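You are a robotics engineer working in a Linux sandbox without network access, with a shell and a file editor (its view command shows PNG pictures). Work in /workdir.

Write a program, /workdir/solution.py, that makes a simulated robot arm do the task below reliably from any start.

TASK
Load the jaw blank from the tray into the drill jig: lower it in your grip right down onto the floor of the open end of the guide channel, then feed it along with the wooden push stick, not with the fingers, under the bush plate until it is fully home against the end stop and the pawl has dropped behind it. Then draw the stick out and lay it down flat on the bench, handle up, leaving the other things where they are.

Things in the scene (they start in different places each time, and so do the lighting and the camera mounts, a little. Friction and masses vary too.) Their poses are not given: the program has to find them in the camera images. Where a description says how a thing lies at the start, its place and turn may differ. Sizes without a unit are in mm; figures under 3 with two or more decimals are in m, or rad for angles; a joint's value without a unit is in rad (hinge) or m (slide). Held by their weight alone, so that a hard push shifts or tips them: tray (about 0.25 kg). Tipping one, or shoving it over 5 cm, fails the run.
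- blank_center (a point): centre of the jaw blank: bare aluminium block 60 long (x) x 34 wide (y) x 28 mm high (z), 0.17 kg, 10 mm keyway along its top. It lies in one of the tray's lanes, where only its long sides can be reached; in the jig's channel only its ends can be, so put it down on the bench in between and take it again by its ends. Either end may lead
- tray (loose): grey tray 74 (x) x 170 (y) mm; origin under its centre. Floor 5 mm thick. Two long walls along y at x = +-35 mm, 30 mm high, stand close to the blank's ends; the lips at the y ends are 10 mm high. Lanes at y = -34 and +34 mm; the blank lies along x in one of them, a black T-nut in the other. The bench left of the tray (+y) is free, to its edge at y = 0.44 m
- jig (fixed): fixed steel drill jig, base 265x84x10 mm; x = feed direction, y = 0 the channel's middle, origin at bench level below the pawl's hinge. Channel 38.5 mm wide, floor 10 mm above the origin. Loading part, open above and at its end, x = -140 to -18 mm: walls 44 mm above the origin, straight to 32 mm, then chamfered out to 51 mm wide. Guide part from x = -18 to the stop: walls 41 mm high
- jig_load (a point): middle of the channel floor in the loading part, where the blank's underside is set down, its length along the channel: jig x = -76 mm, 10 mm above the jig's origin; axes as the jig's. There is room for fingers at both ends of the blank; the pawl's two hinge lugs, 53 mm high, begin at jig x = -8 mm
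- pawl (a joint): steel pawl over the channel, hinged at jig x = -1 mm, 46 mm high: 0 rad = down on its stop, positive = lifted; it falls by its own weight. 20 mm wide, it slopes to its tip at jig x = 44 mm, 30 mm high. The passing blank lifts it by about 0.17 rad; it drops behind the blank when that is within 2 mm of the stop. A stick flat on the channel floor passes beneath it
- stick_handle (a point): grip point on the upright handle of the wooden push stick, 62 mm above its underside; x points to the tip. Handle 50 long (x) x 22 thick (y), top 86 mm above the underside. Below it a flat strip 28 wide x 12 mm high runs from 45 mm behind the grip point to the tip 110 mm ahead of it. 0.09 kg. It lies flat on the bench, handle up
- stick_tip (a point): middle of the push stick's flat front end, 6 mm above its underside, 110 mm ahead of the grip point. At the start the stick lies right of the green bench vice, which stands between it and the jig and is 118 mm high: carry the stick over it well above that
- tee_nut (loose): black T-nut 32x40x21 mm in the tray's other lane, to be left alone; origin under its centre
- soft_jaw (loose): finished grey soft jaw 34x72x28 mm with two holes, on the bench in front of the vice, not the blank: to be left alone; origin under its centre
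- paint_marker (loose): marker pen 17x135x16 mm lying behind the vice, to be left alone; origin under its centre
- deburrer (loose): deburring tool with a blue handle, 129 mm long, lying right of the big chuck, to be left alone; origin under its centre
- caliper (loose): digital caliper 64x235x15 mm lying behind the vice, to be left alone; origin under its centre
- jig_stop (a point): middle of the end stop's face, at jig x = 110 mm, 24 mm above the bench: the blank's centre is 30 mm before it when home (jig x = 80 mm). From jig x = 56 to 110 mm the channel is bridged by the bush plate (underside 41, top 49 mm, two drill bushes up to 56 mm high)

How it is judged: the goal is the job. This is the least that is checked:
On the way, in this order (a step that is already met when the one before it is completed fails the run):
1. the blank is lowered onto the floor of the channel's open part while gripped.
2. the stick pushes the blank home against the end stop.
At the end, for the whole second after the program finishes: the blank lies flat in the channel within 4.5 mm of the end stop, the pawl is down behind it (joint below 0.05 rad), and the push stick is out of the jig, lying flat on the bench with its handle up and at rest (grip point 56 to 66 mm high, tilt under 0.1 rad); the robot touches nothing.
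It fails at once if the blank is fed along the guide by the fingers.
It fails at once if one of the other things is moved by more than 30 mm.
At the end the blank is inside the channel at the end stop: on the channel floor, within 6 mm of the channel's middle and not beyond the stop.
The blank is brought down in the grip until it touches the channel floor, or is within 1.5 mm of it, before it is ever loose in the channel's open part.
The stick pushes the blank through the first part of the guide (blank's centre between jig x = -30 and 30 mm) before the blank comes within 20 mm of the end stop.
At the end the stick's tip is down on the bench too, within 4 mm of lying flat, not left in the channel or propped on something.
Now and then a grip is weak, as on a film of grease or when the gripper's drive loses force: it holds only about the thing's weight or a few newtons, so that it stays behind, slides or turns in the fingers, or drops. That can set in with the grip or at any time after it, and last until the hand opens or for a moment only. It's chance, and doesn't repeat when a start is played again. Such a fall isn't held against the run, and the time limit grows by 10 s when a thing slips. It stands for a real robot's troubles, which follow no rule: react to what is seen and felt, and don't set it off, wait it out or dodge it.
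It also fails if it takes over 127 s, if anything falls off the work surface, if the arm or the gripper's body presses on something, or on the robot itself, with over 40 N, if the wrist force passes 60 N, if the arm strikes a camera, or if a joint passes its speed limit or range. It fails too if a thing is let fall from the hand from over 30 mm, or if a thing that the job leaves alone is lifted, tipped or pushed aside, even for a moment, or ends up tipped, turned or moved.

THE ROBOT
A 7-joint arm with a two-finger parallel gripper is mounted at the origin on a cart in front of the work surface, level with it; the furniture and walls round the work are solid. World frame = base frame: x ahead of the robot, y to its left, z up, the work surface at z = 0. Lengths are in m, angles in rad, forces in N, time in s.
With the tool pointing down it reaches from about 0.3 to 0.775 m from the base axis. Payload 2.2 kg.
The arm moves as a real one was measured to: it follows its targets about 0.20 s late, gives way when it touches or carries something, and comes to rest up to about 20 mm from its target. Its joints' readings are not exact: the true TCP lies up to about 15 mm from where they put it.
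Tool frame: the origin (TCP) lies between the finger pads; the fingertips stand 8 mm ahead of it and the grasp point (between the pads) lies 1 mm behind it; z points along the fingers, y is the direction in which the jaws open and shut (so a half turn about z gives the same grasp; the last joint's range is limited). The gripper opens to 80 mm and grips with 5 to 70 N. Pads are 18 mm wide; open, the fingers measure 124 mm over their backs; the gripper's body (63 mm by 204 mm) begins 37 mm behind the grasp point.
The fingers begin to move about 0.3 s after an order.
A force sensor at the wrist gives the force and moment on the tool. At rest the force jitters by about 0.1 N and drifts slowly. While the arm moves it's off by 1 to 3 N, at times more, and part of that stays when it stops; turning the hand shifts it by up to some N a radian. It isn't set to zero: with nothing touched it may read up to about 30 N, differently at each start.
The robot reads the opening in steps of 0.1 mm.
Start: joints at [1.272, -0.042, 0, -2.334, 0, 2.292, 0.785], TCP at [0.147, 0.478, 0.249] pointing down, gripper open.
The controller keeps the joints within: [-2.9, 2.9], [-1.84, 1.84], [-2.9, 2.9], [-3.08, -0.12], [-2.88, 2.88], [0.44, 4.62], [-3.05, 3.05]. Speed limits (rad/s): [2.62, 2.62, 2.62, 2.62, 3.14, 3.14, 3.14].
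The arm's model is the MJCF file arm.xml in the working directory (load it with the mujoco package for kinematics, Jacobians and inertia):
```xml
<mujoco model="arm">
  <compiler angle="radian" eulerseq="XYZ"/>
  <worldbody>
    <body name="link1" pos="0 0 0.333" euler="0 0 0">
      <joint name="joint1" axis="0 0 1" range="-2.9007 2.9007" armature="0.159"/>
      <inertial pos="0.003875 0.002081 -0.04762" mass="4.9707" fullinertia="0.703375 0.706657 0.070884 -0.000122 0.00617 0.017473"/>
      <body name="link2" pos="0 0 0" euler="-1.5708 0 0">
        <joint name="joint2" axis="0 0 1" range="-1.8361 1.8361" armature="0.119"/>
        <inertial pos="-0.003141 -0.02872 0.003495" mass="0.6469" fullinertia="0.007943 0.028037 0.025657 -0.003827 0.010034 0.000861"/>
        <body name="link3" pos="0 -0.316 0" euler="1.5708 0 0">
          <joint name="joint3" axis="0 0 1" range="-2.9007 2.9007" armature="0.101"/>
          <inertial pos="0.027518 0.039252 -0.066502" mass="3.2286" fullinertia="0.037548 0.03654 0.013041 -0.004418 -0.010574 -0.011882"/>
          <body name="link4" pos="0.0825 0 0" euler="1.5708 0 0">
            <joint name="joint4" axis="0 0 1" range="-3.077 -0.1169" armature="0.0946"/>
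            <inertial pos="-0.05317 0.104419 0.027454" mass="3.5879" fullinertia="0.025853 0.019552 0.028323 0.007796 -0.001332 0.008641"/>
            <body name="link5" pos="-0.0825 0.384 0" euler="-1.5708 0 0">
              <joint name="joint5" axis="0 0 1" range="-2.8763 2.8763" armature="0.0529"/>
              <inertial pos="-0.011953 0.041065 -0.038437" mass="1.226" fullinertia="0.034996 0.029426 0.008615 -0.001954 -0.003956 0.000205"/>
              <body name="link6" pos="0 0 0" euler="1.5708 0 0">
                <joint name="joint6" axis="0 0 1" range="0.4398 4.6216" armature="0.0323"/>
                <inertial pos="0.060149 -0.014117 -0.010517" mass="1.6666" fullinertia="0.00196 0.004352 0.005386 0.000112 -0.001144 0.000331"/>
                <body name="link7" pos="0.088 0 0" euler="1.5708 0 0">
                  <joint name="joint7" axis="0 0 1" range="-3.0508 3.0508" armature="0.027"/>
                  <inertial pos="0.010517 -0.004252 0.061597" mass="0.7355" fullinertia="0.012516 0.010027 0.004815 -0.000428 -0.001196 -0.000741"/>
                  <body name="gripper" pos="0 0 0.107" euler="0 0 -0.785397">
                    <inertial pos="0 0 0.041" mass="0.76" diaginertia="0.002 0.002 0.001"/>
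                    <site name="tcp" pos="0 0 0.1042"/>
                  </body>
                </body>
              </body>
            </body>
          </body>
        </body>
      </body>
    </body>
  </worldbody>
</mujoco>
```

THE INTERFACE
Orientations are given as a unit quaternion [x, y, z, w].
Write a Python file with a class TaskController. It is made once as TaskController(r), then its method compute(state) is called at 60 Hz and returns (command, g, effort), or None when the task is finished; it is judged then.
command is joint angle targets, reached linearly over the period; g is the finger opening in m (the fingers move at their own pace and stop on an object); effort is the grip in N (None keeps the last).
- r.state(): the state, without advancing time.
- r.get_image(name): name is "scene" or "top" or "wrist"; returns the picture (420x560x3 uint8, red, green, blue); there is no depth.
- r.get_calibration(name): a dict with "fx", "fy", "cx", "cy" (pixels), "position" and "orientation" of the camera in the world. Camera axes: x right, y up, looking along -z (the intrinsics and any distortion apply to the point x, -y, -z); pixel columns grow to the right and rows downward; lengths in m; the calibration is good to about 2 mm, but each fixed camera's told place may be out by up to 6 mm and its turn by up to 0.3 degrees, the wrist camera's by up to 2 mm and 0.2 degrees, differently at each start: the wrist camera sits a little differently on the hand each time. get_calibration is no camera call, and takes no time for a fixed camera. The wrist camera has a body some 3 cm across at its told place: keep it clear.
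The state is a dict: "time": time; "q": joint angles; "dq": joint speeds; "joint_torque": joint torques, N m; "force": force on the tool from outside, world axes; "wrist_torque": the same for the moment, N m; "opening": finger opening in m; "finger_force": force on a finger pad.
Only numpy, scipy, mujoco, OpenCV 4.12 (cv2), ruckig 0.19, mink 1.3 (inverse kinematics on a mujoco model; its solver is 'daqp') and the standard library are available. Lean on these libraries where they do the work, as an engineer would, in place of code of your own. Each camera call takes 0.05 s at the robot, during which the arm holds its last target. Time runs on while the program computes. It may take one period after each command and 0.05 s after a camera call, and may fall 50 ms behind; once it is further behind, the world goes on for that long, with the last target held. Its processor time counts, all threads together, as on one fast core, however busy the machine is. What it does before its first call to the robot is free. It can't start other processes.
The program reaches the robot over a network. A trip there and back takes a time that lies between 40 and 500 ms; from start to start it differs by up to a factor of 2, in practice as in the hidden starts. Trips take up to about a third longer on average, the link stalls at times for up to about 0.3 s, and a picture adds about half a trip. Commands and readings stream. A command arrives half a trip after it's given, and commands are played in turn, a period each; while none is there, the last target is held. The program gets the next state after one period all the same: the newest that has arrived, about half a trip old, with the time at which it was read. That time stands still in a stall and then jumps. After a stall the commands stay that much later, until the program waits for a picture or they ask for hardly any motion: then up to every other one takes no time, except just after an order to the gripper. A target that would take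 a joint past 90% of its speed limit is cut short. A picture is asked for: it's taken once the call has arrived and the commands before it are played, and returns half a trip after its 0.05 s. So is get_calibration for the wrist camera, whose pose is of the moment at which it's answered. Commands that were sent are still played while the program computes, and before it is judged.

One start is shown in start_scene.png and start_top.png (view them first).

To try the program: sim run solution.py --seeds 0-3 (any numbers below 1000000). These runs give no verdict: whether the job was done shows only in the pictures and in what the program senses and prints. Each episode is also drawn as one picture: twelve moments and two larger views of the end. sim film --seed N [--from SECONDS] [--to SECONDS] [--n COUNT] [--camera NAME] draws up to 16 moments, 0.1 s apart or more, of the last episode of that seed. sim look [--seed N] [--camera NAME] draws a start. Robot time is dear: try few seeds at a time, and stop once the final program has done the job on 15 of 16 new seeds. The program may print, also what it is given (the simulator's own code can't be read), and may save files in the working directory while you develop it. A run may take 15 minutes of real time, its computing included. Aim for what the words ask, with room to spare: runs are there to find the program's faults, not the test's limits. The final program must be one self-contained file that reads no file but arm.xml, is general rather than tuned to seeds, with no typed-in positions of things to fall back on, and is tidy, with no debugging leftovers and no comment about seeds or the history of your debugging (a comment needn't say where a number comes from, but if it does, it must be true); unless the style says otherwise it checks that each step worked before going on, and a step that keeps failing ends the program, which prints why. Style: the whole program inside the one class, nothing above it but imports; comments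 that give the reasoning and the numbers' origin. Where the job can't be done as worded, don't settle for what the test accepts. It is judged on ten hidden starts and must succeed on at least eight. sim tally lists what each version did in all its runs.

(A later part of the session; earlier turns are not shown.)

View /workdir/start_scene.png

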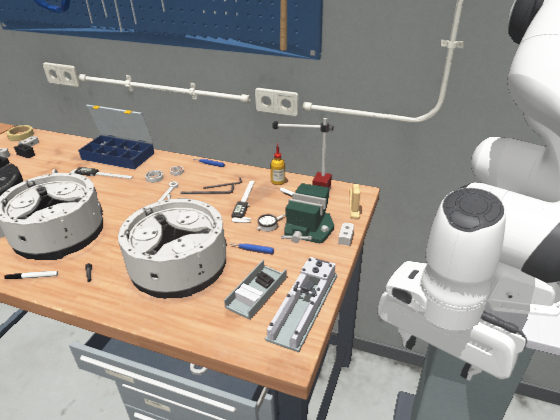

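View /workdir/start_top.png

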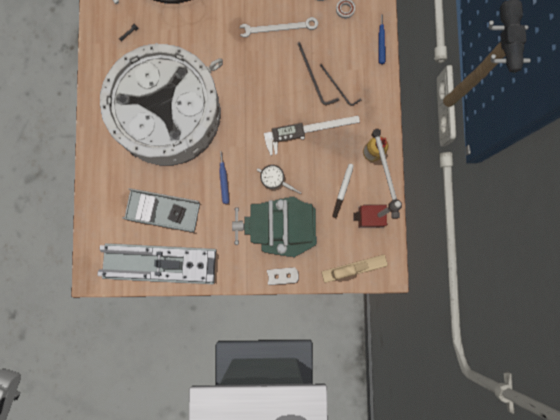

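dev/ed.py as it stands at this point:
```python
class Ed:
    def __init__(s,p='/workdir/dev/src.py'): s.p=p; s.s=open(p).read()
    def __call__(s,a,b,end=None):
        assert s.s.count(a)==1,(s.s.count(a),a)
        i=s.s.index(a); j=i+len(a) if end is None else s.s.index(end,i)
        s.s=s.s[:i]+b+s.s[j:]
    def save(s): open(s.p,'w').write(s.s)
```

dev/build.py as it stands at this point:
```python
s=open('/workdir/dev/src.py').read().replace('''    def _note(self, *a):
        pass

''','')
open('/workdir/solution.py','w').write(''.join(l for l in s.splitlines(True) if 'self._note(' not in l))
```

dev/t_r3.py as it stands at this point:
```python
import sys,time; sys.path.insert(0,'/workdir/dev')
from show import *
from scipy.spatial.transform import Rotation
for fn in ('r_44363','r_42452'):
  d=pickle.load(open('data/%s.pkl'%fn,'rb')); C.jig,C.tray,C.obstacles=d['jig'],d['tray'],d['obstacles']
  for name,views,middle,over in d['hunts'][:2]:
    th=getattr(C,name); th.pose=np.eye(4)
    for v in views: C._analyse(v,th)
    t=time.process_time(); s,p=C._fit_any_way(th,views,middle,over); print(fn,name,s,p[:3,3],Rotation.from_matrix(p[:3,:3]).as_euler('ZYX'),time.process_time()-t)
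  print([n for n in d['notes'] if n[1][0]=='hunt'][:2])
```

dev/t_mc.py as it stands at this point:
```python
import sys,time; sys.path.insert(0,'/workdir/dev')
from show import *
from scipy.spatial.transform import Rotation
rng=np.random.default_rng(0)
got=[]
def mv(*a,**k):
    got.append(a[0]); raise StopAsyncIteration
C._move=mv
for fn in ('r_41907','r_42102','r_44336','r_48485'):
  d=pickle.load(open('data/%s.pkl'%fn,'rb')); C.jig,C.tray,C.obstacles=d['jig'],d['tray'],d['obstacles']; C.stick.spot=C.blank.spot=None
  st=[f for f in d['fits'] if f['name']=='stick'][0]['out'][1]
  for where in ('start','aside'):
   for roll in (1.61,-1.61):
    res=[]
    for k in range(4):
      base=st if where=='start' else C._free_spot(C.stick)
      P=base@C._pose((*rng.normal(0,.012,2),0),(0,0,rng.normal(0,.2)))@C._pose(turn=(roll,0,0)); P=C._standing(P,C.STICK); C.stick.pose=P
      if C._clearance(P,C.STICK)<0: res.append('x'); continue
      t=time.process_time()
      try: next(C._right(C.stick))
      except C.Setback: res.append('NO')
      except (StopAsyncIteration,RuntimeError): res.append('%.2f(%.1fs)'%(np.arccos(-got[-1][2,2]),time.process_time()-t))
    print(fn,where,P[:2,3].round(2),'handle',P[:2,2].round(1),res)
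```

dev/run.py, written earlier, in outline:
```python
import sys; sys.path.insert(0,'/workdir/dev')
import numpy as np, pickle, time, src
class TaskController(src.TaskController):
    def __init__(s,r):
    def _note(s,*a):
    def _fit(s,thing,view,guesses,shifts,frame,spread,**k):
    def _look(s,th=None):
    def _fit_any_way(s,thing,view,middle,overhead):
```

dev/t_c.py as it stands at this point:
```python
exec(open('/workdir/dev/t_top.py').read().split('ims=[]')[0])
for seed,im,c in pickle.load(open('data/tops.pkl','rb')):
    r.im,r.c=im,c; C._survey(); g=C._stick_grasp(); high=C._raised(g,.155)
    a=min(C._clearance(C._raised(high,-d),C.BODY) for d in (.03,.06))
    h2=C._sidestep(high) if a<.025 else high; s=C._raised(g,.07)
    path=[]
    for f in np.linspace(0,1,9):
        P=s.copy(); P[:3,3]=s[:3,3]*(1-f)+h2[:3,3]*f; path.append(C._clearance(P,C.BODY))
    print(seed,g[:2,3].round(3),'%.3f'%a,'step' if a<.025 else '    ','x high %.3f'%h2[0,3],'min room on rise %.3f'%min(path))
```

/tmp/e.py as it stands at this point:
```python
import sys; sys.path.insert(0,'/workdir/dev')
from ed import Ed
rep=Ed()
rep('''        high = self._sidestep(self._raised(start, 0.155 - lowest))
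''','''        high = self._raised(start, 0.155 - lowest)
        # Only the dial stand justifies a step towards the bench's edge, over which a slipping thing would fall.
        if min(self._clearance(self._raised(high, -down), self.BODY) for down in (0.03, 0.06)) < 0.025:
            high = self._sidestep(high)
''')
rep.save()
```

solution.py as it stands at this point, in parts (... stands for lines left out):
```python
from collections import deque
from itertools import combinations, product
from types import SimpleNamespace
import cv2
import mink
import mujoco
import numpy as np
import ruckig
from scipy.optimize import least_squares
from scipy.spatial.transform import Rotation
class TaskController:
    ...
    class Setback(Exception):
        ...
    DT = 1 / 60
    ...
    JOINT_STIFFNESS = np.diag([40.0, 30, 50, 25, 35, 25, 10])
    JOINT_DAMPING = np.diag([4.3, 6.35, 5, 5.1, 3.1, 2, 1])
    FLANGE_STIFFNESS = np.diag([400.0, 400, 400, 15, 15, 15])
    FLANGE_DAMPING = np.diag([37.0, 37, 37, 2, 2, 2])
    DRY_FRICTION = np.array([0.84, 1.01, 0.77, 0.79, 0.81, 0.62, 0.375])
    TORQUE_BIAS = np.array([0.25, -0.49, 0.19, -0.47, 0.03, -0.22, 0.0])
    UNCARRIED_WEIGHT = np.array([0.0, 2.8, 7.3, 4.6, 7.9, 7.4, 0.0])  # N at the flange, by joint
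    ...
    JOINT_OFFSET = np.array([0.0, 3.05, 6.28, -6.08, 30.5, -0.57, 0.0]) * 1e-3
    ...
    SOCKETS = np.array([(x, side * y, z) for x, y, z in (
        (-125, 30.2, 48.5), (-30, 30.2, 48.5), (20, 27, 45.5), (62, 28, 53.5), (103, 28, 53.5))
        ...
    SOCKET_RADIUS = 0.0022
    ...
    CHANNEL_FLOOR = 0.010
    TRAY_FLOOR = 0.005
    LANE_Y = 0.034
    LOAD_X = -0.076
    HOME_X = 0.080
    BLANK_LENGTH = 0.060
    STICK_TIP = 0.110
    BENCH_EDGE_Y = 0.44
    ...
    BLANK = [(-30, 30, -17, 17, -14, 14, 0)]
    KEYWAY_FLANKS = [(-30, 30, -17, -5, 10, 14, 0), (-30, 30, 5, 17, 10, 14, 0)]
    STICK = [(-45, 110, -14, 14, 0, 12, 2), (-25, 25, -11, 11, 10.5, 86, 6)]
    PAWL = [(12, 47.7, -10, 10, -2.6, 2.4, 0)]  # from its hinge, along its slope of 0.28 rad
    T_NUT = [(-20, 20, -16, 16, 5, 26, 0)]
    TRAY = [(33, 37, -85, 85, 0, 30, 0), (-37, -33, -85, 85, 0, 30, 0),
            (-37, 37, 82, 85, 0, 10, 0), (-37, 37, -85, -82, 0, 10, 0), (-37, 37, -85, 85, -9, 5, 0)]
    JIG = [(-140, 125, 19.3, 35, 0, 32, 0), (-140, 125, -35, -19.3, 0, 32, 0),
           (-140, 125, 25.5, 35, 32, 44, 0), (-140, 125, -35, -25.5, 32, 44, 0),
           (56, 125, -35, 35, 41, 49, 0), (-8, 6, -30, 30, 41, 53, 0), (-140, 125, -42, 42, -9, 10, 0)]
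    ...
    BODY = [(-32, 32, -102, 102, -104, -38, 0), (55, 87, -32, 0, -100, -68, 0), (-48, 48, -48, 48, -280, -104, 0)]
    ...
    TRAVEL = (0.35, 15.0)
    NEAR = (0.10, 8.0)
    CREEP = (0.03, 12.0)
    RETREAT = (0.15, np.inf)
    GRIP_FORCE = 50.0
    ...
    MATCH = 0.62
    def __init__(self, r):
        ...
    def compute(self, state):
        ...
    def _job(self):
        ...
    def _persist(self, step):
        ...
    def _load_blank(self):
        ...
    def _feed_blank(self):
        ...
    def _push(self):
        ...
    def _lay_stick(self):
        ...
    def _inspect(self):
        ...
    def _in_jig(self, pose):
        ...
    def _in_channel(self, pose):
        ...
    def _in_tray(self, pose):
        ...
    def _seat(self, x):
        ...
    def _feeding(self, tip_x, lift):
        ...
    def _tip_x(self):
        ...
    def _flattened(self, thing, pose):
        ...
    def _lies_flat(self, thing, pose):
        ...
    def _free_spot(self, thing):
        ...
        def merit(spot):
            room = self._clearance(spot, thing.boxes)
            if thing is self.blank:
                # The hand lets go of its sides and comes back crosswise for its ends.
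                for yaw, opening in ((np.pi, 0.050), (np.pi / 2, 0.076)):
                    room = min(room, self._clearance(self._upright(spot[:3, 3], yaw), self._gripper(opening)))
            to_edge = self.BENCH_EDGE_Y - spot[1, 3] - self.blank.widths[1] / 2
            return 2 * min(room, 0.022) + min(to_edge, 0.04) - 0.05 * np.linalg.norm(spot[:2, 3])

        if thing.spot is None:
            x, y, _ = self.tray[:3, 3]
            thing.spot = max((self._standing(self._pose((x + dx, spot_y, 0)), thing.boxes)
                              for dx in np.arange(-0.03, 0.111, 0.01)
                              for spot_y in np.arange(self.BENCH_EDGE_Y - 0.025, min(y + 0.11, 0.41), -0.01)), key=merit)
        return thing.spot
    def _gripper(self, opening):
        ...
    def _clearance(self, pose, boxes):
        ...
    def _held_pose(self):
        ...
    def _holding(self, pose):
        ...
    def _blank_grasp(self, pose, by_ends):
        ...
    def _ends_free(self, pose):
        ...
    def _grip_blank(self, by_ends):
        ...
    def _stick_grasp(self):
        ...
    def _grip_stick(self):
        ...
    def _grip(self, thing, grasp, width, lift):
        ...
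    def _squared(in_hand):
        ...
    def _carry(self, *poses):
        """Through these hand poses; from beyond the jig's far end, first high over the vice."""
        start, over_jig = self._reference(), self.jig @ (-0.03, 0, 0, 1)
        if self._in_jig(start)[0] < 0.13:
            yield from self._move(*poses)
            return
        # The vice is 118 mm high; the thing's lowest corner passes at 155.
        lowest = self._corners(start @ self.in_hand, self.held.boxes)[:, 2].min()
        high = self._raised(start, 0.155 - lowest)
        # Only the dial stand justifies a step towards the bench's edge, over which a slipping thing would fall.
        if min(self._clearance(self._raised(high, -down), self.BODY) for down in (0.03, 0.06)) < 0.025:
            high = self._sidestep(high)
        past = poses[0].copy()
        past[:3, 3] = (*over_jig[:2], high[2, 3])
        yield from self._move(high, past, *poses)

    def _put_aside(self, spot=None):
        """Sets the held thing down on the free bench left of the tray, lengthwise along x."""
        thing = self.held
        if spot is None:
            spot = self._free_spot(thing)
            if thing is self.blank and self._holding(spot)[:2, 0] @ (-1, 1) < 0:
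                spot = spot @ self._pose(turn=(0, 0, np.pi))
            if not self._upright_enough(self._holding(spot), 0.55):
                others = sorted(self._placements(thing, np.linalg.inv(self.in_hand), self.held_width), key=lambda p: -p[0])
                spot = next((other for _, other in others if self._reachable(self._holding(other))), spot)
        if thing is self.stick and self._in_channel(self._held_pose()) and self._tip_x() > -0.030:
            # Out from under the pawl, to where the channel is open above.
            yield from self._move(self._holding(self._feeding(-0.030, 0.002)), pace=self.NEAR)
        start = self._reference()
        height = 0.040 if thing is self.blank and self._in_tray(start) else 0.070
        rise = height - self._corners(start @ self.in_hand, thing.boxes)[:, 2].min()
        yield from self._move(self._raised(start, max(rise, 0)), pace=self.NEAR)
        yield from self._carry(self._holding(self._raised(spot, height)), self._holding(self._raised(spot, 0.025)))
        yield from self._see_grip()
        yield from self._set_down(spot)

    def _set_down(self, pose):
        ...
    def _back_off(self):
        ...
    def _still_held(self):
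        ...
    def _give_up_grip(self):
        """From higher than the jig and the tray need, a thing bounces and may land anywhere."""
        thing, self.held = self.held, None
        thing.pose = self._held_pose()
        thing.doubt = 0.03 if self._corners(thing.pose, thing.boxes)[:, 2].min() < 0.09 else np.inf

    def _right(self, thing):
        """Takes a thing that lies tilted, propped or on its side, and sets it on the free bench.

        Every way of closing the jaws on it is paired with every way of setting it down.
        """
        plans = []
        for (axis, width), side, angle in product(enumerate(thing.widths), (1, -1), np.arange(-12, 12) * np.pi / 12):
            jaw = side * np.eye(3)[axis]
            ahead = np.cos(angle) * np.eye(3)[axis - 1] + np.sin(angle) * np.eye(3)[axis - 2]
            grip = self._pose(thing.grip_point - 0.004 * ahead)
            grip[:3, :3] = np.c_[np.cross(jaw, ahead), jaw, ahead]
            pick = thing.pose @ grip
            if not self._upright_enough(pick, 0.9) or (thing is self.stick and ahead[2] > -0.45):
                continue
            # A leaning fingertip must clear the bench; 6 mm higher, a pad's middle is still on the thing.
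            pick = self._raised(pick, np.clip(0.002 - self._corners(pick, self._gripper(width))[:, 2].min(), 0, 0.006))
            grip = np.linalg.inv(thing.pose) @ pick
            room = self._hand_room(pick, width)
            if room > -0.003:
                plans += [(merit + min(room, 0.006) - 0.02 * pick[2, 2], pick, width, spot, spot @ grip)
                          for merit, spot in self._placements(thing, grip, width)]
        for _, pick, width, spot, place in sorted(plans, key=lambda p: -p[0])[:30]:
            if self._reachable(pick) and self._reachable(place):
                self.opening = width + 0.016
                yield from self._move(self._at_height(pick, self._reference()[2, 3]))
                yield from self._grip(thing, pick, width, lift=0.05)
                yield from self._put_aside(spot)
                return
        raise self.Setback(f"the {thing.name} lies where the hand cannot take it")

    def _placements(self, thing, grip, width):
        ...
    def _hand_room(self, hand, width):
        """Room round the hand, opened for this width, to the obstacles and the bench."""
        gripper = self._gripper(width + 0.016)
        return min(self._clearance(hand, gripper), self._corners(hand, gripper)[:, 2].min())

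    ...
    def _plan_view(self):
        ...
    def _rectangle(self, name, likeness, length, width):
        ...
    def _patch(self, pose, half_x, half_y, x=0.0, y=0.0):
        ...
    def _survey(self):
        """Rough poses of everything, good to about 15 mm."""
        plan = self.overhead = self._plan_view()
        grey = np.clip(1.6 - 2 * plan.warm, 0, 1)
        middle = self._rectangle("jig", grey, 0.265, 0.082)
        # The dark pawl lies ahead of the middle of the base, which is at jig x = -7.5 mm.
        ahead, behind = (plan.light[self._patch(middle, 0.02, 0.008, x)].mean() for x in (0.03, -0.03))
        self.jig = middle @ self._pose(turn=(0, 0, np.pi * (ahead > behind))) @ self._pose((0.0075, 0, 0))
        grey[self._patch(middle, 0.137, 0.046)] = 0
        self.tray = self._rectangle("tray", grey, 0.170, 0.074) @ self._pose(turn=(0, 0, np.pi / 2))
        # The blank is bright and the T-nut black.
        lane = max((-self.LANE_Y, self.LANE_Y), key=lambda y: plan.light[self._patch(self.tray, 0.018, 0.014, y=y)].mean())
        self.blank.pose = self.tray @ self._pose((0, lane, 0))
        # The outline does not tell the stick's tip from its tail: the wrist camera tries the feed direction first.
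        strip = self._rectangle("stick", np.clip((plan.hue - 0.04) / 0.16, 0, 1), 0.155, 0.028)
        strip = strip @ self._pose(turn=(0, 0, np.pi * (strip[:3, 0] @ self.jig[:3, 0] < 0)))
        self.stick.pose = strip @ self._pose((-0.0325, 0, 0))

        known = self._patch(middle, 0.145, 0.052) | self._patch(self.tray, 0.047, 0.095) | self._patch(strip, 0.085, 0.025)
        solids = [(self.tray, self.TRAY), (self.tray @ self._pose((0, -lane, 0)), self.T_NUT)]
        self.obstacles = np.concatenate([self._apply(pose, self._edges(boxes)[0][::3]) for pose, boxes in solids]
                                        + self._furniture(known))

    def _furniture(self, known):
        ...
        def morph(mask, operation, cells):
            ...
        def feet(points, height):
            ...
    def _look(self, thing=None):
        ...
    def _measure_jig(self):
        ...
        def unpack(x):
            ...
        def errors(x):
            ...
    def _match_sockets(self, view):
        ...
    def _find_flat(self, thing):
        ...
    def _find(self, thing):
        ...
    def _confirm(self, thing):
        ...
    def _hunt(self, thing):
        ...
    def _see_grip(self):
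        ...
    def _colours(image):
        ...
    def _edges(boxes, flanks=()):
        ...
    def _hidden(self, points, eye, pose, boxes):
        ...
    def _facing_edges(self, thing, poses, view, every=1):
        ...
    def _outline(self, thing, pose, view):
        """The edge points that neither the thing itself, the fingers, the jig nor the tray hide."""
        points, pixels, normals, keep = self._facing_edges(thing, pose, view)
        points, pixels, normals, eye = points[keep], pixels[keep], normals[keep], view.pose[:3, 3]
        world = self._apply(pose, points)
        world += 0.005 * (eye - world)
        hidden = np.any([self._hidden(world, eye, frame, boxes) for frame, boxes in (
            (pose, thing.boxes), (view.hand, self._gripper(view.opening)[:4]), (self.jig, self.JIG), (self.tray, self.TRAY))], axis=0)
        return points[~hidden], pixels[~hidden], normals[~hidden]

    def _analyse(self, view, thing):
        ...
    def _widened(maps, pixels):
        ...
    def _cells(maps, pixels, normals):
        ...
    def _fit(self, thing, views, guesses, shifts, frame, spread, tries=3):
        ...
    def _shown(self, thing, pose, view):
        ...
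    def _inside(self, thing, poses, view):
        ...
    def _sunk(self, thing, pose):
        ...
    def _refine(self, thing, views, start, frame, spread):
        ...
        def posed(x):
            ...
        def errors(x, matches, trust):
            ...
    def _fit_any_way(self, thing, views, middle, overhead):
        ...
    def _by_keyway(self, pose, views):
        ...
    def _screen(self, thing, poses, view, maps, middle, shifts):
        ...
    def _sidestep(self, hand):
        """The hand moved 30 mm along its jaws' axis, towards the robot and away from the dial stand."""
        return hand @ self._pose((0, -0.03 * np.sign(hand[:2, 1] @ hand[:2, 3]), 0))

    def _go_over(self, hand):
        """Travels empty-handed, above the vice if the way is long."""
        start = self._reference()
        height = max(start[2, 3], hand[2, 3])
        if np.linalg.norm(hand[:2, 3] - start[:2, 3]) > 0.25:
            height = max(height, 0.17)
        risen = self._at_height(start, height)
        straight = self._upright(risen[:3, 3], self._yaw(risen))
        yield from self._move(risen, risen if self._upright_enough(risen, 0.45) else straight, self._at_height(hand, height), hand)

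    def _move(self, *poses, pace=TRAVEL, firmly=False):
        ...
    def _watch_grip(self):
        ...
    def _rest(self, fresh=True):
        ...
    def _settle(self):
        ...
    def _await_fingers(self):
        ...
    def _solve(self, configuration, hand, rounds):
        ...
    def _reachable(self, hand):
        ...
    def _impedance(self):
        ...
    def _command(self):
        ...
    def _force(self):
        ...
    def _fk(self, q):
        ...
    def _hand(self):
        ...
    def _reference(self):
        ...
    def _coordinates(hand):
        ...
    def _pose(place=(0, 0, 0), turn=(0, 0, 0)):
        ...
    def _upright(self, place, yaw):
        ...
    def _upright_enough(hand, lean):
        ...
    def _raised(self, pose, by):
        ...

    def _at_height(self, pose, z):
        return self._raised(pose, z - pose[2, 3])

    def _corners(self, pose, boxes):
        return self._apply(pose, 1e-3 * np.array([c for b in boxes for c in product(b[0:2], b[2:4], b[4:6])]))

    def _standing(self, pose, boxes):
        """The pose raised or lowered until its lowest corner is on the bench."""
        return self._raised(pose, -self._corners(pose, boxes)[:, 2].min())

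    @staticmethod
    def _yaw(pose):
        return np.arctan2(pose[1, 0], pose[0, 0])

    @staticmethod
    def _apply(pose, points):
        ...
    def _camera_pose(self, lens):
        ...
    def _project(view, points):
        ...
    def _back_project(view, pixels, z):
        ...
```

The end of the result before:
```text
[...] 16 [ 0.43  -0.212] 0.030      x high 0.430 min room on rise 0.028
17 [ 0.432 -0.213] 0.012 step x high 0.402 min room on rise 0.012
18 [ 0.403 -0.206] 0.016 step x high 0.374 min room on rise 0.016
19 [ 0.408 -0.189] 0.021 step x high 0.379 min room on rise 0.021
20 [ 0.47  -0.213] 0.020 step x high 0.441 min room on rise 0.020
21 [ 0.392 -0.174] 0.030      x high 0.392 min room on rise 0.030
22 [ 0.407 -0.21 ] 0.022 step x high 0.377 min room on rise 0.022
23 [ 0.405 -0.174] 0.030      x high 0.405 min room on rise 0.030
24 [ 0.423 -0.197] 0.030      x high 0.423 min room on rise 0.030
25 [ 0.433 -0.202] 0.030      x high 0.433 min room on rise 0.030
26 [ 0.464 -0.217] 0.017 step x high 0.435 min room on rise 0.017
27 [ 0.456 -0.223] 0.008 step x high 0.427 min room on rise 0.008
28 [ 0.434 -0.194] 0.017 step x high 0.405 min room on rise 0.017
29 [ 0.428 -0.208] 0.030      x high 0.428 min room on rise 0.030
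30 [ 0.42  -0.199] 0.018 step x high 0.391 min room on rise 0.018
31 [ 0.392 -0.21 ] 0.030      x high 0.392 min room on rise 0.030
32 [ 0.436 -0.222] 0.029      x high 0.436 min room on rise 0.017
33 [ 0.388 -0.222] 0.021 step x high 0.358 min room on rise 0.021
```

```bash
cd /workdir/dev; export OMP_NUM_THREADS=1 OPENBLAS_NUM_THREADS=1; cat > /tmp/e.py <<'E'
import sys; sys.path.insert(0,'/workdir/dev')
from ed import Ed
rep=Ed()
rep('''        if min(self._clearance(self._raised(high, -down), self.BODY) for down in (0.03, 0.06)) < 0.025:
            high = self._sidestep(high)
''','''        straight, stepped = (min(self._clearance(start + part * (end - start), self.BODY) for part in (0.25, 0.5, 0.75))
                             for end in (high, self._sidestep(high)))
        if straight < min(0.015, stepped - 0.002):
            high = self._sidestep(high)
''')
rep.save()
E
python /tmp/e.py; cd ..; cat > dev/t_c.py <<'E'
exec(open('/workdir/dev/t_top.py').read().split('ims=[]')[0])
for seed,im,c in pickle.load(open('data/tops.pkl','rb')):
    r.im,r.c=im,c; C._survey(); g=C._stick_grasp(); high=C._raised(g,.155); s=C._raised(g,.07)
    a,b=(min(C._clearance(s+p*(e-s),C.BODY) for p in (.25,.5,.75)) for e in (high,C._sidestep(high)))
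    print(seed,g[:2,3].round(3),'%.3f %.3f'%(a,b),'step' if a<min(.015,b-.002) else '    ')
E
python dev/t_c.py; grep -v "_note" dev/src.py | awk 'length>120{print length": "$0}'
```

```text
1 [ 0.434 -0.228] 0.024 0.024     
2 [ 0.404 -0.218] 0.012 0.016 step
3 [ 0.434 -0.217] 0.017 0.019     
4 [ 0.419 -0.228] 0.014 0.014     
5 [ 0.419 -0.161] 0.030 0.030     
6 [ 0.424 -0.197] 0.014 0.016     
10 [ 0.408 -0.194] 0.017 0.023     
11 [ 0.428 -0.212] 0.030 0.030     
12 [ 0.432 -0.21 ] 0.030 0.030     
13 [ 0.419 -0.21 ] 0.020 0.021     
14 [ 0.418 -0.202] 0.030 0.030     
15 [ 0.4   -0.186] 0.030 0.030     
16 [ 0.43  -0.212] 0.030 0.030     
17 [ 0.432 -0.213] 0.012 0.013     
18 [ 0.403 -0.206] 0.016 0.022     
19 [ 0.408 -0.189] 0.021 0.028     
20 [ 0.47  -0.213] 0.021 0.021     
21 [ 0.392 -0.174] 0.030 0.030     
22 [ 0.407 -0.21 ] 0.022 0.023     
23 [ 0.405 -0.174] 0.030 0.030     
24 [ 0.423 -0.197] 0.030 0.030     
25 [ 0.433 -0.202] 0.030 0.030     
26 [ 0.464 -0.217] 0.018 0.018     
27 [ 0.456 -0.223] 0.009 0.009     
28 [ 0.434 -0.194] 0.017 0.018     
29 [ 0.428 -0.208] 0.030 0.030     
30 [ 0.42  -0.199] 0.018 0.019     
31 [ 0.392 -0.21 ] 0.030 0.030     
32 [ 0.436 -0.222] 0.029 0.029     
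33 [ 0.388 -0.222] 0.021 0.026     
124:         score, pose = self._fit(self.blank, [view], [self._seat(self.HOME_X)], shifts, self.jig, (2, 2, 0.1, 0.1, 0.1, 0.1))
123:         return -0.25 < x < self.HOME_X + 0.01 and abs(y) < 0.012 and z < 0.04 and abs(pose[:3, 0] @ self.jig[:3, 1]) < 0.15
121:                               for spot_y in np.arange(self.BENCH_EDGE_Y - 0.025, min(y + 0.11, 0.41), -0.01)), key=merit)
123:                 others = sorted(self._placements(thing, np.linalg.inv(self.in_hand), self.held_width), key=lambda p: -p[0])
122:             gap = self._corners(self._held_pose(), thing.boxes)[:, 2].min() - self._corners(pose, thing.boxes)[:, 2].min()
121:             rest = self._pose(turn=upwards * np.clip(np.arccos(np.clip(-ahead[2], -1, 1)) - 0.5, 0, thing.topple)) @ rest
123:         lane = max((-self.LANE_Y, self.LANE_Y), key=lambda y: plan.light[self._patch(self.tray, 0.018, 0.014, y=y)].mean())
123:         known = self._patch(middle, 0.145, 0.052) | self._patch(self.tray, 0.047, 0.095) | self._patch(strip, 0.085, 0.025)
129:         columns += [post + (x, y, z) for x, y in ((0, 0.007), (-0.005, 0.005), (-0.007, 0)) for z in np.arange(0.06, 0.25, 0.01)]
121:             best = max(best, self._fit(thing, [view], guesses, shifts, hand, (10, 1, 10, 3, 100, 5)), key=lambda b: b[0])
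121:                     rows.append([*point * 1e-3, *axes[k], *(2 * a - 1) * axes[i], *(2 * b - 1) * axes[j], radius * 1e-3])
130:         outward *= np.sign((outward * (face_a + face_b)).sum(-1, keepdims=True)) / np.linalg.norm(outward, axis=-1, keepdims=True)
127:         pixels, further = (self._project(view, p @ np.swapaxes(turn, -1, -2) + place) for p in (points, points + 1e-4 * along))
134:             (pose, thing.boxes), (view.hand, self._gripper(view.opening)[:4]), (self.jig, self.JIG), (self.tray, self.TRAY))], axis=0)
125:             poses[:, :3, 3] = overhead + ray * ((support - lowest + centres[:, 2] - overhead[2]) / ray[2])[:, None] - centres
121:             pixels = self._project(view, self._apply(both[side], np.linspace((-0.026, y, 0.014), (0.026, y, 0.014), 27)))
122:             strength = max(strength, np.median(np.tanh(view.maps.take(self._cells(view.maps, near, normal))).max(axis=0)))
122:         cells, inside = np.take_along_axis(self._cells(maps, pixels, normals), order, 1), self._inside(thing, poses, view)
124:         moves = np.rint(self._project(view, middle + shifts) - self._project(view, middle)).astype(int) @ (1, maps.shape[2])
131:         yield from self._move(risen, risen if self._upright_enough(risen, 0.45) else straight, self._at_height(hand, height), hand)
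```

```bash
cd /workdir/dev; export OMP_NUM_THREADS=1 OPENBLAS_NUM_THREADS=1; cat > /tmp/e.py <<'E'
import sys; sys.path.insert(0,'/workdir/dev')
from ed import Ed
rep=Ed()
rep('''        straight, stepped = (min(self._clearance(start + part * (end - start), self.BODY) for part in (0.25, 0.5, 0.75))
                             for end in (high, self._sidestep(high)))
        if straight < min(0.015, stepped - 0.002):
''','''        if min(self._clearance(self._raised(high, -down), self.BODY) for down in (0.02, 0.04, 0.06)) < 0.015:
''')
# long lines
rep('''        score, pose = self._fit(self.blank, [view], [self._seat(self.HOME_X)], shifts, self.jig, (2, 2, 0.1, 0.1, 0.1, 0.1))
''','''        spread = (2, 2, 0.1, 0.1, 0.1, 0.1)
        score, pose = self._fit(self.blank, [view], [self._seat(self.HOME_X)], shifts, self.jig, spread)
''')
rep('''        return -0.25 < x < self.HOME_X + 0.01 and abs(y) < 0.012 and z < 0.04 and abs(pose[:3, 0] @ self.jig[:3, 1]) < 0.15
''','''        askew = abs(pose[:3, 0] @ self.jig[:3, 1])
        return -0.25 < x < self.HOME_X + 0.01 and abs(y) < 0.012 and z < 0.04 and askew < 0.15
''')
rep('''            thing.spot = max((self._standing(self._pose((x + dx, spot_y, 0)), thing.boxes)
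                              for dx in np.arange(-0.03, 0.111, 0.01)
                              for spot_y in np.arange(self.BENCH_EDGE_Y - 0.025, min(y + 0.11, 0.41), -0.01)), key=merit)
''','''            places = product(x + np.arange(-0.03, 0.111, 0.01),
                             np.arange(self.BENCH_EDGE_Y - 0.025, min(y + 0.11, 0.41), -0.01), [0])
            thing.spot = max((self._standing(self._pose(place), thing.boxes) for place in places), key=merit)
''')
rep('''                others = sorted(self._placements(thing, np.linalg.inv(self.in_hand), self.held_width), key=lambda p: -p[0])
''','''                others = self._placements(thing, np.linalg.inv(self.in_hand), self.held_width)
                others.sort(key=lambda p: -p[0])
''')
rep('''            gap = self._corners(self._held_pose(), thing.boxes)[:, 2].min() - self._corners(pose, thing.boxes)[:, 2].min()
''','''            gap = self._lowest(self._held_pose(), thing.boxes) - self._lowest(pose, thing.boxes)
''')
rep('''        lowest = self._corners(start @ self.in_hand, self.held.boxes)[:, 2].min()
        high = self._raised(start, 0.155 - lowest)
''','''        high = self._raised(start, 0.155 - self._lowest(start @ self.in_hand, self.held.boxes))
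''')
rep('height - self._corners(start @ self.in_hand, thing.boxes)[:, 2].min()','height - self._lowest(start @ self.in_hand, thing.boxes)')
rep('self._corners(thing.pose, thing.boxes)[:, 2].min() < 0.09','self._lowest(thing.pose, thing.boxes) < 0.09')
rep('self._corners(pick, self._gripper(width))[:, 2].min()','self._lowest(pick, self._gripper(width))')
rep('self._corners(hand, gripper)[:, 2].min()','self._lowest(hand, gripper)')
rep('''    def _standing(self, pose, boxes):
        """The pose raised or lowered until its lowest corner is on the bench."""
        return self._raised(pose, -self._corners(pose, boxes)[:, 2].min())
''','''    def _lowest(self, pose, boxes):
        return self._corners(pose, boxes)[:, 2].min()

    def _standing(self, pose, boxes):
        """The pose raised or lowered until its lowest corner is on the bench."""
        return self._raised(pose, -self._lowest(pose, boxes))
''')
rep('''            rest = self._pose(turn=upwards * np.clip(np.arccos(np.clip(-ahead[2], -1, 1)) - 0.5, 0, thing.topple)) @ rest
''','''            lean = np.arccos(np.clip(-ahead[2], -1, 1))
            rest = self._pose(turn=upwards * np.clip(lean - 0.5, 0, thing.topple)) @ rest
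''')
rep('''        lane = max((-self.LANE_Y, self.LANE_Y), key=lambda y: plan.light[self._patch(self.tray, 0.018, 0.014, y=y)].mean())
''','''        lane = max((-self.LANE_Y, self.LANE_Y),
                   key=lambda y: plan.light[self._patch(self.tray, 0.018, 0.014, y=y)].mean())
''')
rep('''        known = self._patch(middle, 0.145, 0.052) | self._patch(self.tray, 0.047, 0.095) | self._patch(strip, 0.085, 0.025)
''','''        known = (self._patch(middle, 0.145, 0.052) | self._patch(self.tray, 0.047, 0.095)
                 | self._patch(strip, 0.085, 0.025))
''')
rep('''        columns += [post + (x, y, z) for x, y in ((0, 0.007), (-0.005, 0.005), (-0.007, 0)) for z in np.arange(0.06, 0.25, 0.01)]
''','''        columns += [post + (x, y, z) for x, y in ((0, 0.007), (-0.005, 0.005), (-0.007, 0))
                    for z in np.arange(0.06, 0.25, 0.01)]
''')
rep('''            best = max(best, self._fit(thing, [view], guesses, shifts, hand, (10, 1, 10, 3, 100, 5)), key=lambda b: b[0])
''','''            fit = self._fit(thing, [view], guesses, shifts, hand, (10, 1, 10, 3, 100, 5))
            best = max(best, fit, key=lambda b: b[0])
''')
rep('''                    rows.append([*point * 1e-3, *axes[k], *(2 * a - 1) * axes[i], *(2 * b - 1) * axes[j], radius * 1e-3])
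''','''                    faces = np.r_[(2 * a - 1) * axes[i], (2 * b - 1) * axes[j]]
                    rows.append([*point * 1e-3, *axes[k], *faces, radius * 1e-3])
''')
rep('''        outward *= np.sign((outward * (face_a + face_b)).sum(-1, keepdims=True)) / np.linalg.norm(outward, axis=-1, keepdims=True)
''','''        outward /= np.linalg.norm(outward, axis=-1, keepdims=True)
        outward *= np.sign((outward * (face_a + face_b)).sum(-1, keepdims=True))
''')
rep('''        pixels, further = (self._project(view, p @ np.swapaxes(turn, -1, -2) + place) for p in (points, points + 1e-4 * along))
''','''        pixels, further = (self._project(view, p @ np.swapaxes(turn, -1, -2) + place)
                           for p in (points, points + 1e-4 * along))
''')
rep('''        hidden = np.any([self._hidden(world, eye, frame, boxes) for frame, boxes in (
            (pose, thing.boxes), (view.hand, self._gripper(view.opening)[:4]), (self.jig, self.JIG), (self.tray, self.TRAY))], axis=0)
''','''        solids = ((pose, thing.boxes), (view.hand, self._gripper(view.opening)[:4]),
                  (self.jig, self.JIG), (self.tray, self.TRAY))
        hidden = np.any([self._hidden(world, eye, frame, boxes) for frame, boxes in solids], axis=0)
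''')
rep('''            poses[:, :3, 3] = overhead + ray * ((support - lowest + centres[:, 2] - overhead[2]) / ray[2])[:, None] - centres
''','''            heights = support - lowest + centres[:, 2]
            poses[:, :3, 3] = overhead + ray * ((heights - overhead[2]) / ray[2])[:, None] - centres
''')
rep('''            pixels = self._project(view, self._apply(both[side], np.linspace((-0.026, y, 0.014), (0.026, y, 0.014), 27)))
''','''            wall = np.linspace((-0.026, y, 0.014), (0.026, y, 0.014), 27)
            pixels = self._project(view, self._apply(both[side], wall))
''')
rep('''            strength = max(strength, np.median(np.tanh(view.maps.take(self._cells(view.maps, near, normal))).max(axis=0)))
''','''            edges = np.tanh(view.maps.take(self._cells(view.maps, near, normal))).max(axis=0)
            strength = max(strength, np.median(edges))
''')
rep('''        cells, inside = np.take_along_axis(self._cells(maps, pixels, normals), order, 1), self._inside(thing, poses, view)
''','''        cells = np.take_along_axis(self._cells(maps, pixels, normals), order, 1)
        inside = self._inside(thing, poses, view)
''')
rep('''        moves = np.rint(self._project(view, middle + shifts) - self._project(view, middle)).astype(int) @ (1, maps.shape[2])
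''','''        moves = np.rint(self._project(view, middle + shifts) - self._project(view, middle))
        moves = moves.astype(int) @ (1, maps.shape[2])
''')
rep('''        straight = self._upright(risen[:3, 3], self._yaw(risen))
        yield from self._move(risen, risen if self._upright_enough(risen, 0.45) else straight, self._at_height(hand, height), hand)
''','''        straight = risen if self._upright_enough(risen, 0.45) else self._upright(risen[:3, 3], self._yaw(risen))
        yield from self._move(risen, straight, self._at_height(hand, height), hand)
''')
rep('''        # The outline does not tell the stick's tip from its tail: the wrist camera tries the feed direction first.
''','''        # The outline does not tell tip from tail. Assume the feed direction; the wrist camera checks it.
''')
rep('''        """The hand moved 30 mm along its jaws' axis, towards the robot and away from the dial stand."""''','''        """The hand moved 30 mm along its jaws' axis towards the robot, which is away from the dial stand."""''')
rep('''        """From higher than the jig and the tray need, a thing bounces and may land anywhere."""''','''        """From the low carries a thing lands close by; from the high one it may bounce anywhere."""''')
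rep.save()
E
python /tmp/e.py; python build.py; cd ..; awk 'length>120{print FNR": "length}' solution.py; python dev/t_r3.py; python dev/t_mc.py | sed -n 5,8p; python - <<'E'
import ast,sys
src=open('/workdir/solution.py').read(); t=ast.parse(src)
print([type(n).__name__ for n in t.body])
# unused locals / methods / constants
cls=t.body[-1]
for f in cls.body:
    if isinstance(f,ast.FunctionDef):
        st={n.id for n in ast.walk(f) if isinstance(n,ast.Name) and isinstance(n.ctx,ast.Store)}|{a.arg for a in f.args.args}
        ld={n.id for n in ast.walk(f) if isinstance(n,ast.Name) and isinstance(n.ctx,ast.Load)}
        if st-ld-{'_'}: print(f.name,st-ld)
        if src.count('.'+f.name)==0: print('unused',f.name)
    elif isinstance(f,ast.Assign) and src.count('.'+f.targets[0].id)==0: print('unused',f.targets[0].id)
E
```

```text
r_44363 stick 0.81732124 [0.5329 0.3754 0.0134] [-0.1975 -0.0162 -1.6167] 2.379701078
r_44363 stick 0.8096897 [0.533  0.3753 0.0134] [-0.197  -0.0167 -1.6191] 2.261469437
[(73.525, ['hunt', 'stick', 0.8173, array([0.5535, 0.4015, 0.025 ]), array([0.5329, 0.3754, 0.0134]), array([-0.1975, -0.0162, -1.6167])]), (87.2917, ['hunt', 'stick', 0.8097, array([0.5535, 0.4018, 0.025 ]), array([0.533 , 0.3753, 0.0134]), array([-0.197 , -0.0167, -1.6191])])]
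r_42452 blank 0.872136293805768 [0.4953 0.3138 0.0168] [ 1.5837 -0.0017  1.5623] 1.4022406040000002
[(38.2917, ['hunt', 'blank', 0.8719, array([0.4978, 0.3159, 0.025 ]), array([0.4953, 0.3138, 0.0168]), array([ 1.5837, -0.0018,  1.5621])])]
r_42102 start [ 0.42 -0.2 ] handle [-1. -0.] ['0.56(0.1s)', '0.56(0.0s)', '0.56(0.0s)', '0.56(0.0s)']
r_42102 start [ 0.43 -0.17] handle [1.  0.3] ['x', 'NO', 'NO', 'x']
r_42102 aside [0.54 0.32] handle [-0.2 -1. ] ['x', 'x', 'x', 'x']
r_42102 aside [0.54 0.33] handle [-0.2  1. ] ['0.56(0.0s)', '0.56(0.0s)', '0.56(0.0s)', '0.56(0.0s)']
['ImportFrom', 'ImportFrom', 'ImportFrom', 'Import', 'Import', 'Import', 'Import', 'Import', 'ImportFrom', 'ImportFrom', 'ClassDef']
unused TRAVEL
unused __init__
unused compute
```

```bash
cd /workdir; sim run solution.py --seeds 201-204 2>&1 | cut -c1-190
```

```text
seed 201: ran (74.98 s, 3.3 s of it while the program computed)
  peaks (forces smoothed over 0.04 s; joint_speed as a share of its limit): {'wrist_N': 15.57, 'joint_speed': 0.51}
  printed:
    At 14 s the grip on the blank felt weak.
    Done: the blank is 0.3 mm from the stop with the pawl down behind it, and the stick lies flat on the bench.
seed 202: ran (73.18 s, 3.54 s of it while the program computed)
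  peaks (forces smoothed over 0.04 s; joint_speed as a share of its limit): {'wrist_N': 7.35, 'joint_speed': 0.52}
  printed:
    At 41 s the grip on the stick felt weak.
    Done: the blank is 0.4 mm from the stop with the pawl down behind it, and the stick lies flat on the bench.
seed 203: stopped at 114.45 s: the program stopped with an error, or used up its computing time (114.45 s, 7.71 s of it while the program computed)
  peaks (forces smoothed over 0.04 s; joint_speed as a share of its limit): {'wrist_N': 8.61, 'joint_speed': 0.6}
  printed:
    Traceback (most recent call last):
      File "/workdir/solution.py", line 122, in compute
        next(self.job)
        ~~~~^^^^^^^^^^
      File "/workdir/solution.py", line 135, in _job
        yield from self._persist(self._load_blank)
      File "/workdir/solution.py", line 153, in _persist
        return (yield from step())
                ^^^^^^^^^^^^^^^^^
      File "/workdir/solution.py", line 164, in _load_blank
        yield from self._find_flat(blank)
      File "/workdir/solution.py", line 727, in _find_flat
        yield from self._find(thing)
      File "/workdir/solution.py", line 738, in _find
        yield from self._hunt(thing)
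      File "/workdir/solution.py", line 797, in _hunt
        yield from self._go_over(hand)
      File "/workdir/solution.py", line 1091, in _go_over
        yield from self._move(risen, straight, self._at_height(hand, height), hand)
      File "/workdir/solution.py", line 1106, in _move
        result = self.otg.update(self.path, self.step)
    ruckig.RuckigError: 
    [ruckig] error in step 2 in dof: 3 for t sync: 0.000000 input: 
    inp.synchronization = Synchronization.Phase
    inp.current_position = [0.13985236702624, 0.4749616065210313, 0.2411245993718649, 1.258141435750234, 0.01881178637711023, 0.02232985746276649]
    inp.current_velocity = [1.665334536937735e-16, 0, 1.387778780781446e-17, 2.220446049250313e-16, -1.734723475976807e-18, 0]
    inp.current_acceleration = [0, 0, 0, 0, 0, 0]
    inp.target_position = [0.13985236702624, 0.4749616065210313, 0.2411245993718649, 1.258141435750234, 0.01881178637711045, 0.0223298574627665]
    inp.target_velocity = [0, 0, 0, 0, 0, 0]
    inp.target_acceleration = [0, 0, 0, 0, 0, 0]
    inp.max_velocity = [0.35, 0.35, 0.35, 1.4, 0.6, 0.6]
    inp.max_acceleration = [0.9, 0.9, 0.9, 3, 2, 2]
    inp.max_jerk = [5, 5, 5, 15, 15, 15]
    inp.max_position = [inf, inf, inf, inf, inf, inf]
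    inp.min_position = [-inf, -inf, -inf, -inf, -inf, -inf]
    
    At 28 s the blank has shifted too far for the fingers to fit the channel.
    At 57 s the blank lies askew.
    At 84 s the blank has shifted too far for the fingers to fit the channel.
    At 93 s the hand met something on its way.
seed 204: ran (67.83 s, 3.77 s of it while the program computed)
  peaks (forces smoothed over 0.04 s; joint_speed as a share of its limit): {'wrist_N': 8.37, 'joint_speed': 0.56}
  printed:
    Done: the blank is 0.4 mm from the stop with the pawl down behind it, and the stick lies flat on the bench.
seed 201 drawn, picture: /workdir/pics/film_26_201.png
seed 202 drawn, picture: /workdir/pics/film_26_202.png
seed 203 drawn, picture: /workdir/pics/film_26_203.png
seed 204 drawn, picture: /workdir/pics/film_26_204.png
4 run
```

View /workdir/pics/film_26_203.png

```bash
cd /workdir; sim film --seed 203 --from 22 --to 46 --n 16 --camera wrist; sim film --seed 203 --from 22 --to 46 --n 16 --camera scene; sim film --seed 201 --from 11 --to 17 --n 16 --camera wrist
```

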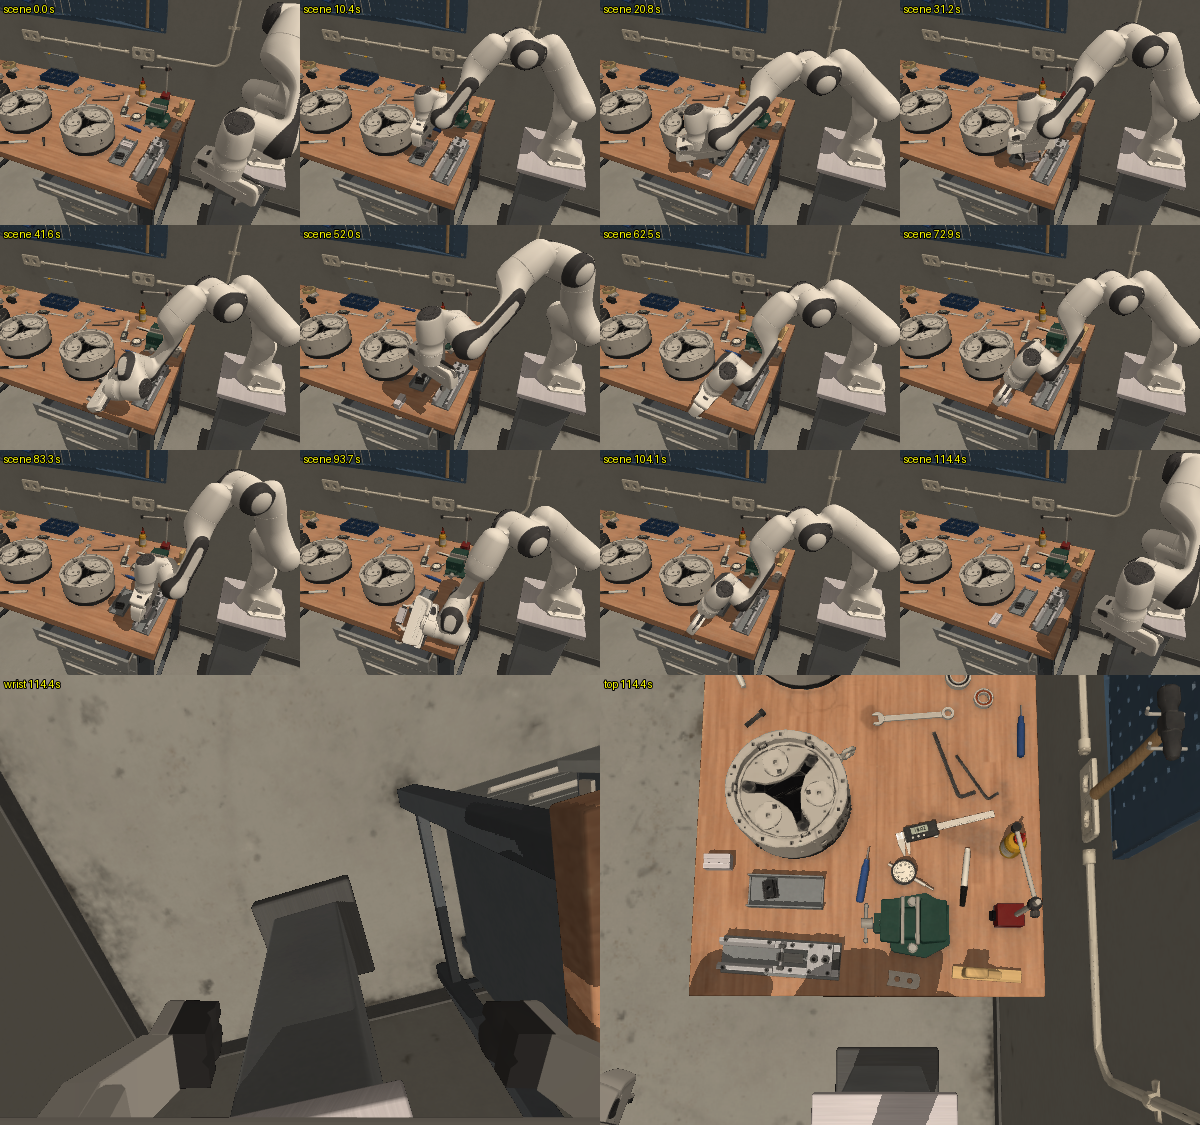

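```text
picture: /workdir/pics/part_1_203.png
picture: /workdir/pics/part_2_203.png
picture: /workdir/pics/part_3_201.png
```

View /workdir/pics/part_1_203.png

View /workdir/pics/part_3_201.png

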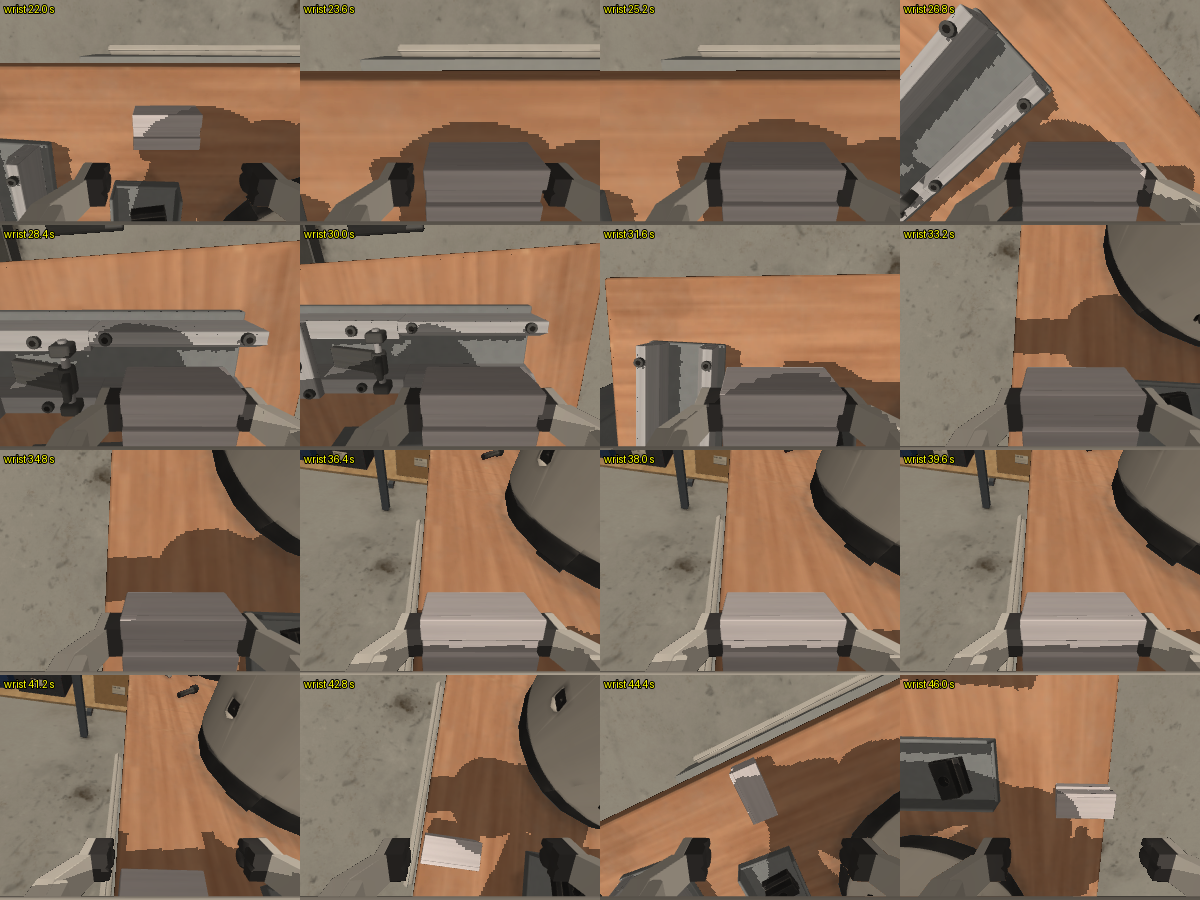

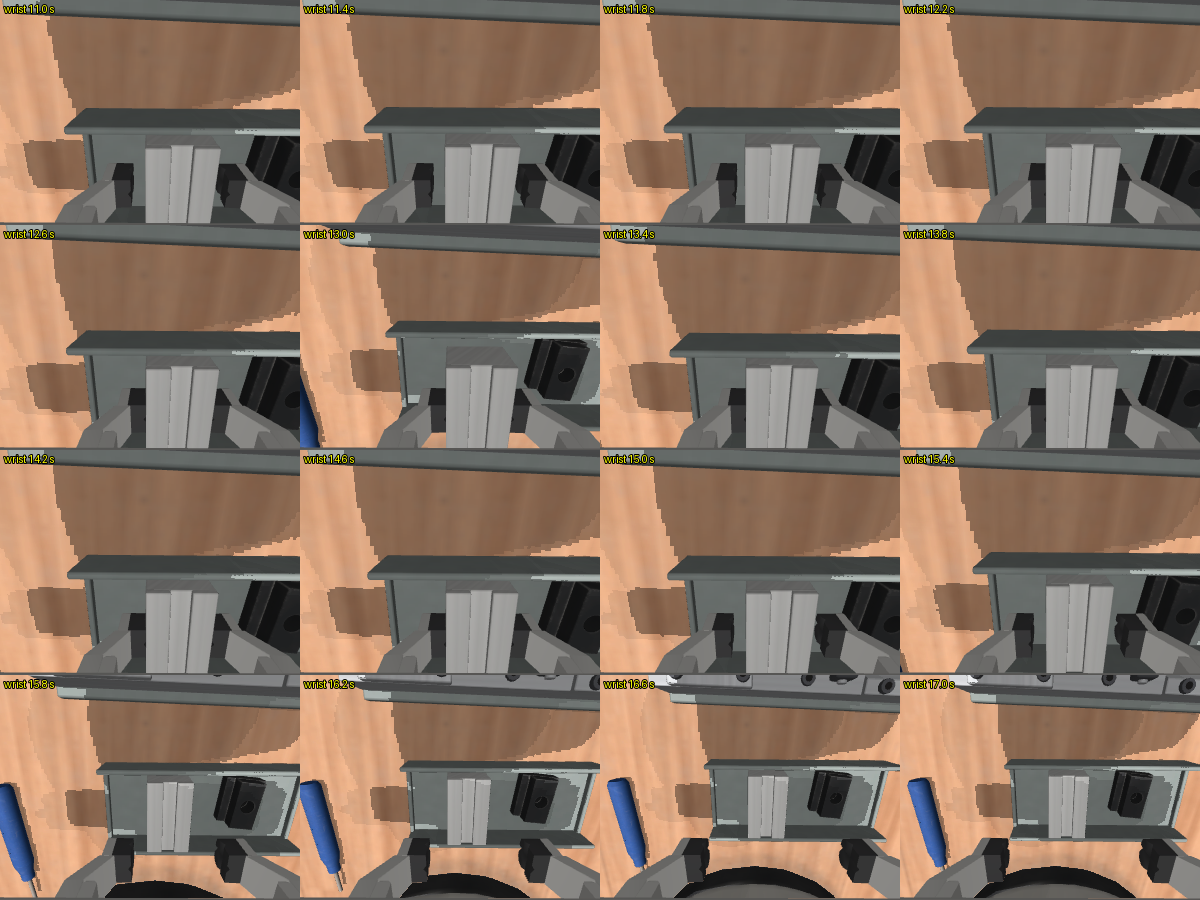

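```bash
cd /workdir; export OMP_NUM_THREADS=1 OPENBLAS_NUM_THREADS=1; cat > dev/short.py <<'E'
import sys; sys.path.insert(0,'/workdir/dev')
import run
class TaskController(run.TaskController):
    def _back_off(s):
        raise s.Setback('cut')
        yield
    def _feed_blank(s):
        raise s.Setback('cut')
        yield
E
sim run dev/short.py --seeds 203 | cut -c1-170; ls data data/old
```

```text
seed 203: ran (30.02 s, 2.62 s of it while the program computed)
  peaks (forces smoothed over 0.04 s; joint_speed as a share of its limit): {'wrist_N': 5.93, 'joint_speed': 0.46}
  printed:
    6.7 jig fit 0.0317 [10, 9] [  5.944   4.557 -13.053   0.652   0.647  -2.226  -0.896   0.227   0.02 ]
    9.0 locate blank 0.9144 [0.595 0.195 0.019] 3.0872
    12.2 grip blank 0.0338 49.9999
    15.2 in hand blank 0.938 [-0.761  0.029 -0.141] [ 0.001 -0.002  0.001]
    17.4 down 2.2455 0.0005
    21.7 locate blank 0.8475 [0.616 0.384 0.014] 3.1403
    24.6 grip blank 0.0597 49.9947
    27.9 in hand blank 0.8069 [-23.186  -0.708  10.081] [-0.   0.7 -0. ]
    At 28 s the blank has shifted too far for the fingers to fit the channel.
    Stopped: cut.
    saved /workdir/data/r_44581.pkl
seed 203 drawn, picture: /workdir/pics/film_27_203.png
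1 run
data:
old
p0.pkl
p1_21866.pkl
p1_21869.pkl
p2_22235.pkl
r_41907.pkl
r_42102.pkl
r_42155.pkl
r_42450.pkl
r_42452.pkl
r_44336.pkl
r_44337.pkl
r_44363.pkl
r_44581.pkl
r_48485.pkl
tops.pkl

data/old:
r_42114.pkl
r_42232.pkl
r_42269.pkl
r_42451.pkl
r_42692.pkl
r_43067.pkl
r_43807.pkl
r_44008.pkl
r_44755.pkl
```

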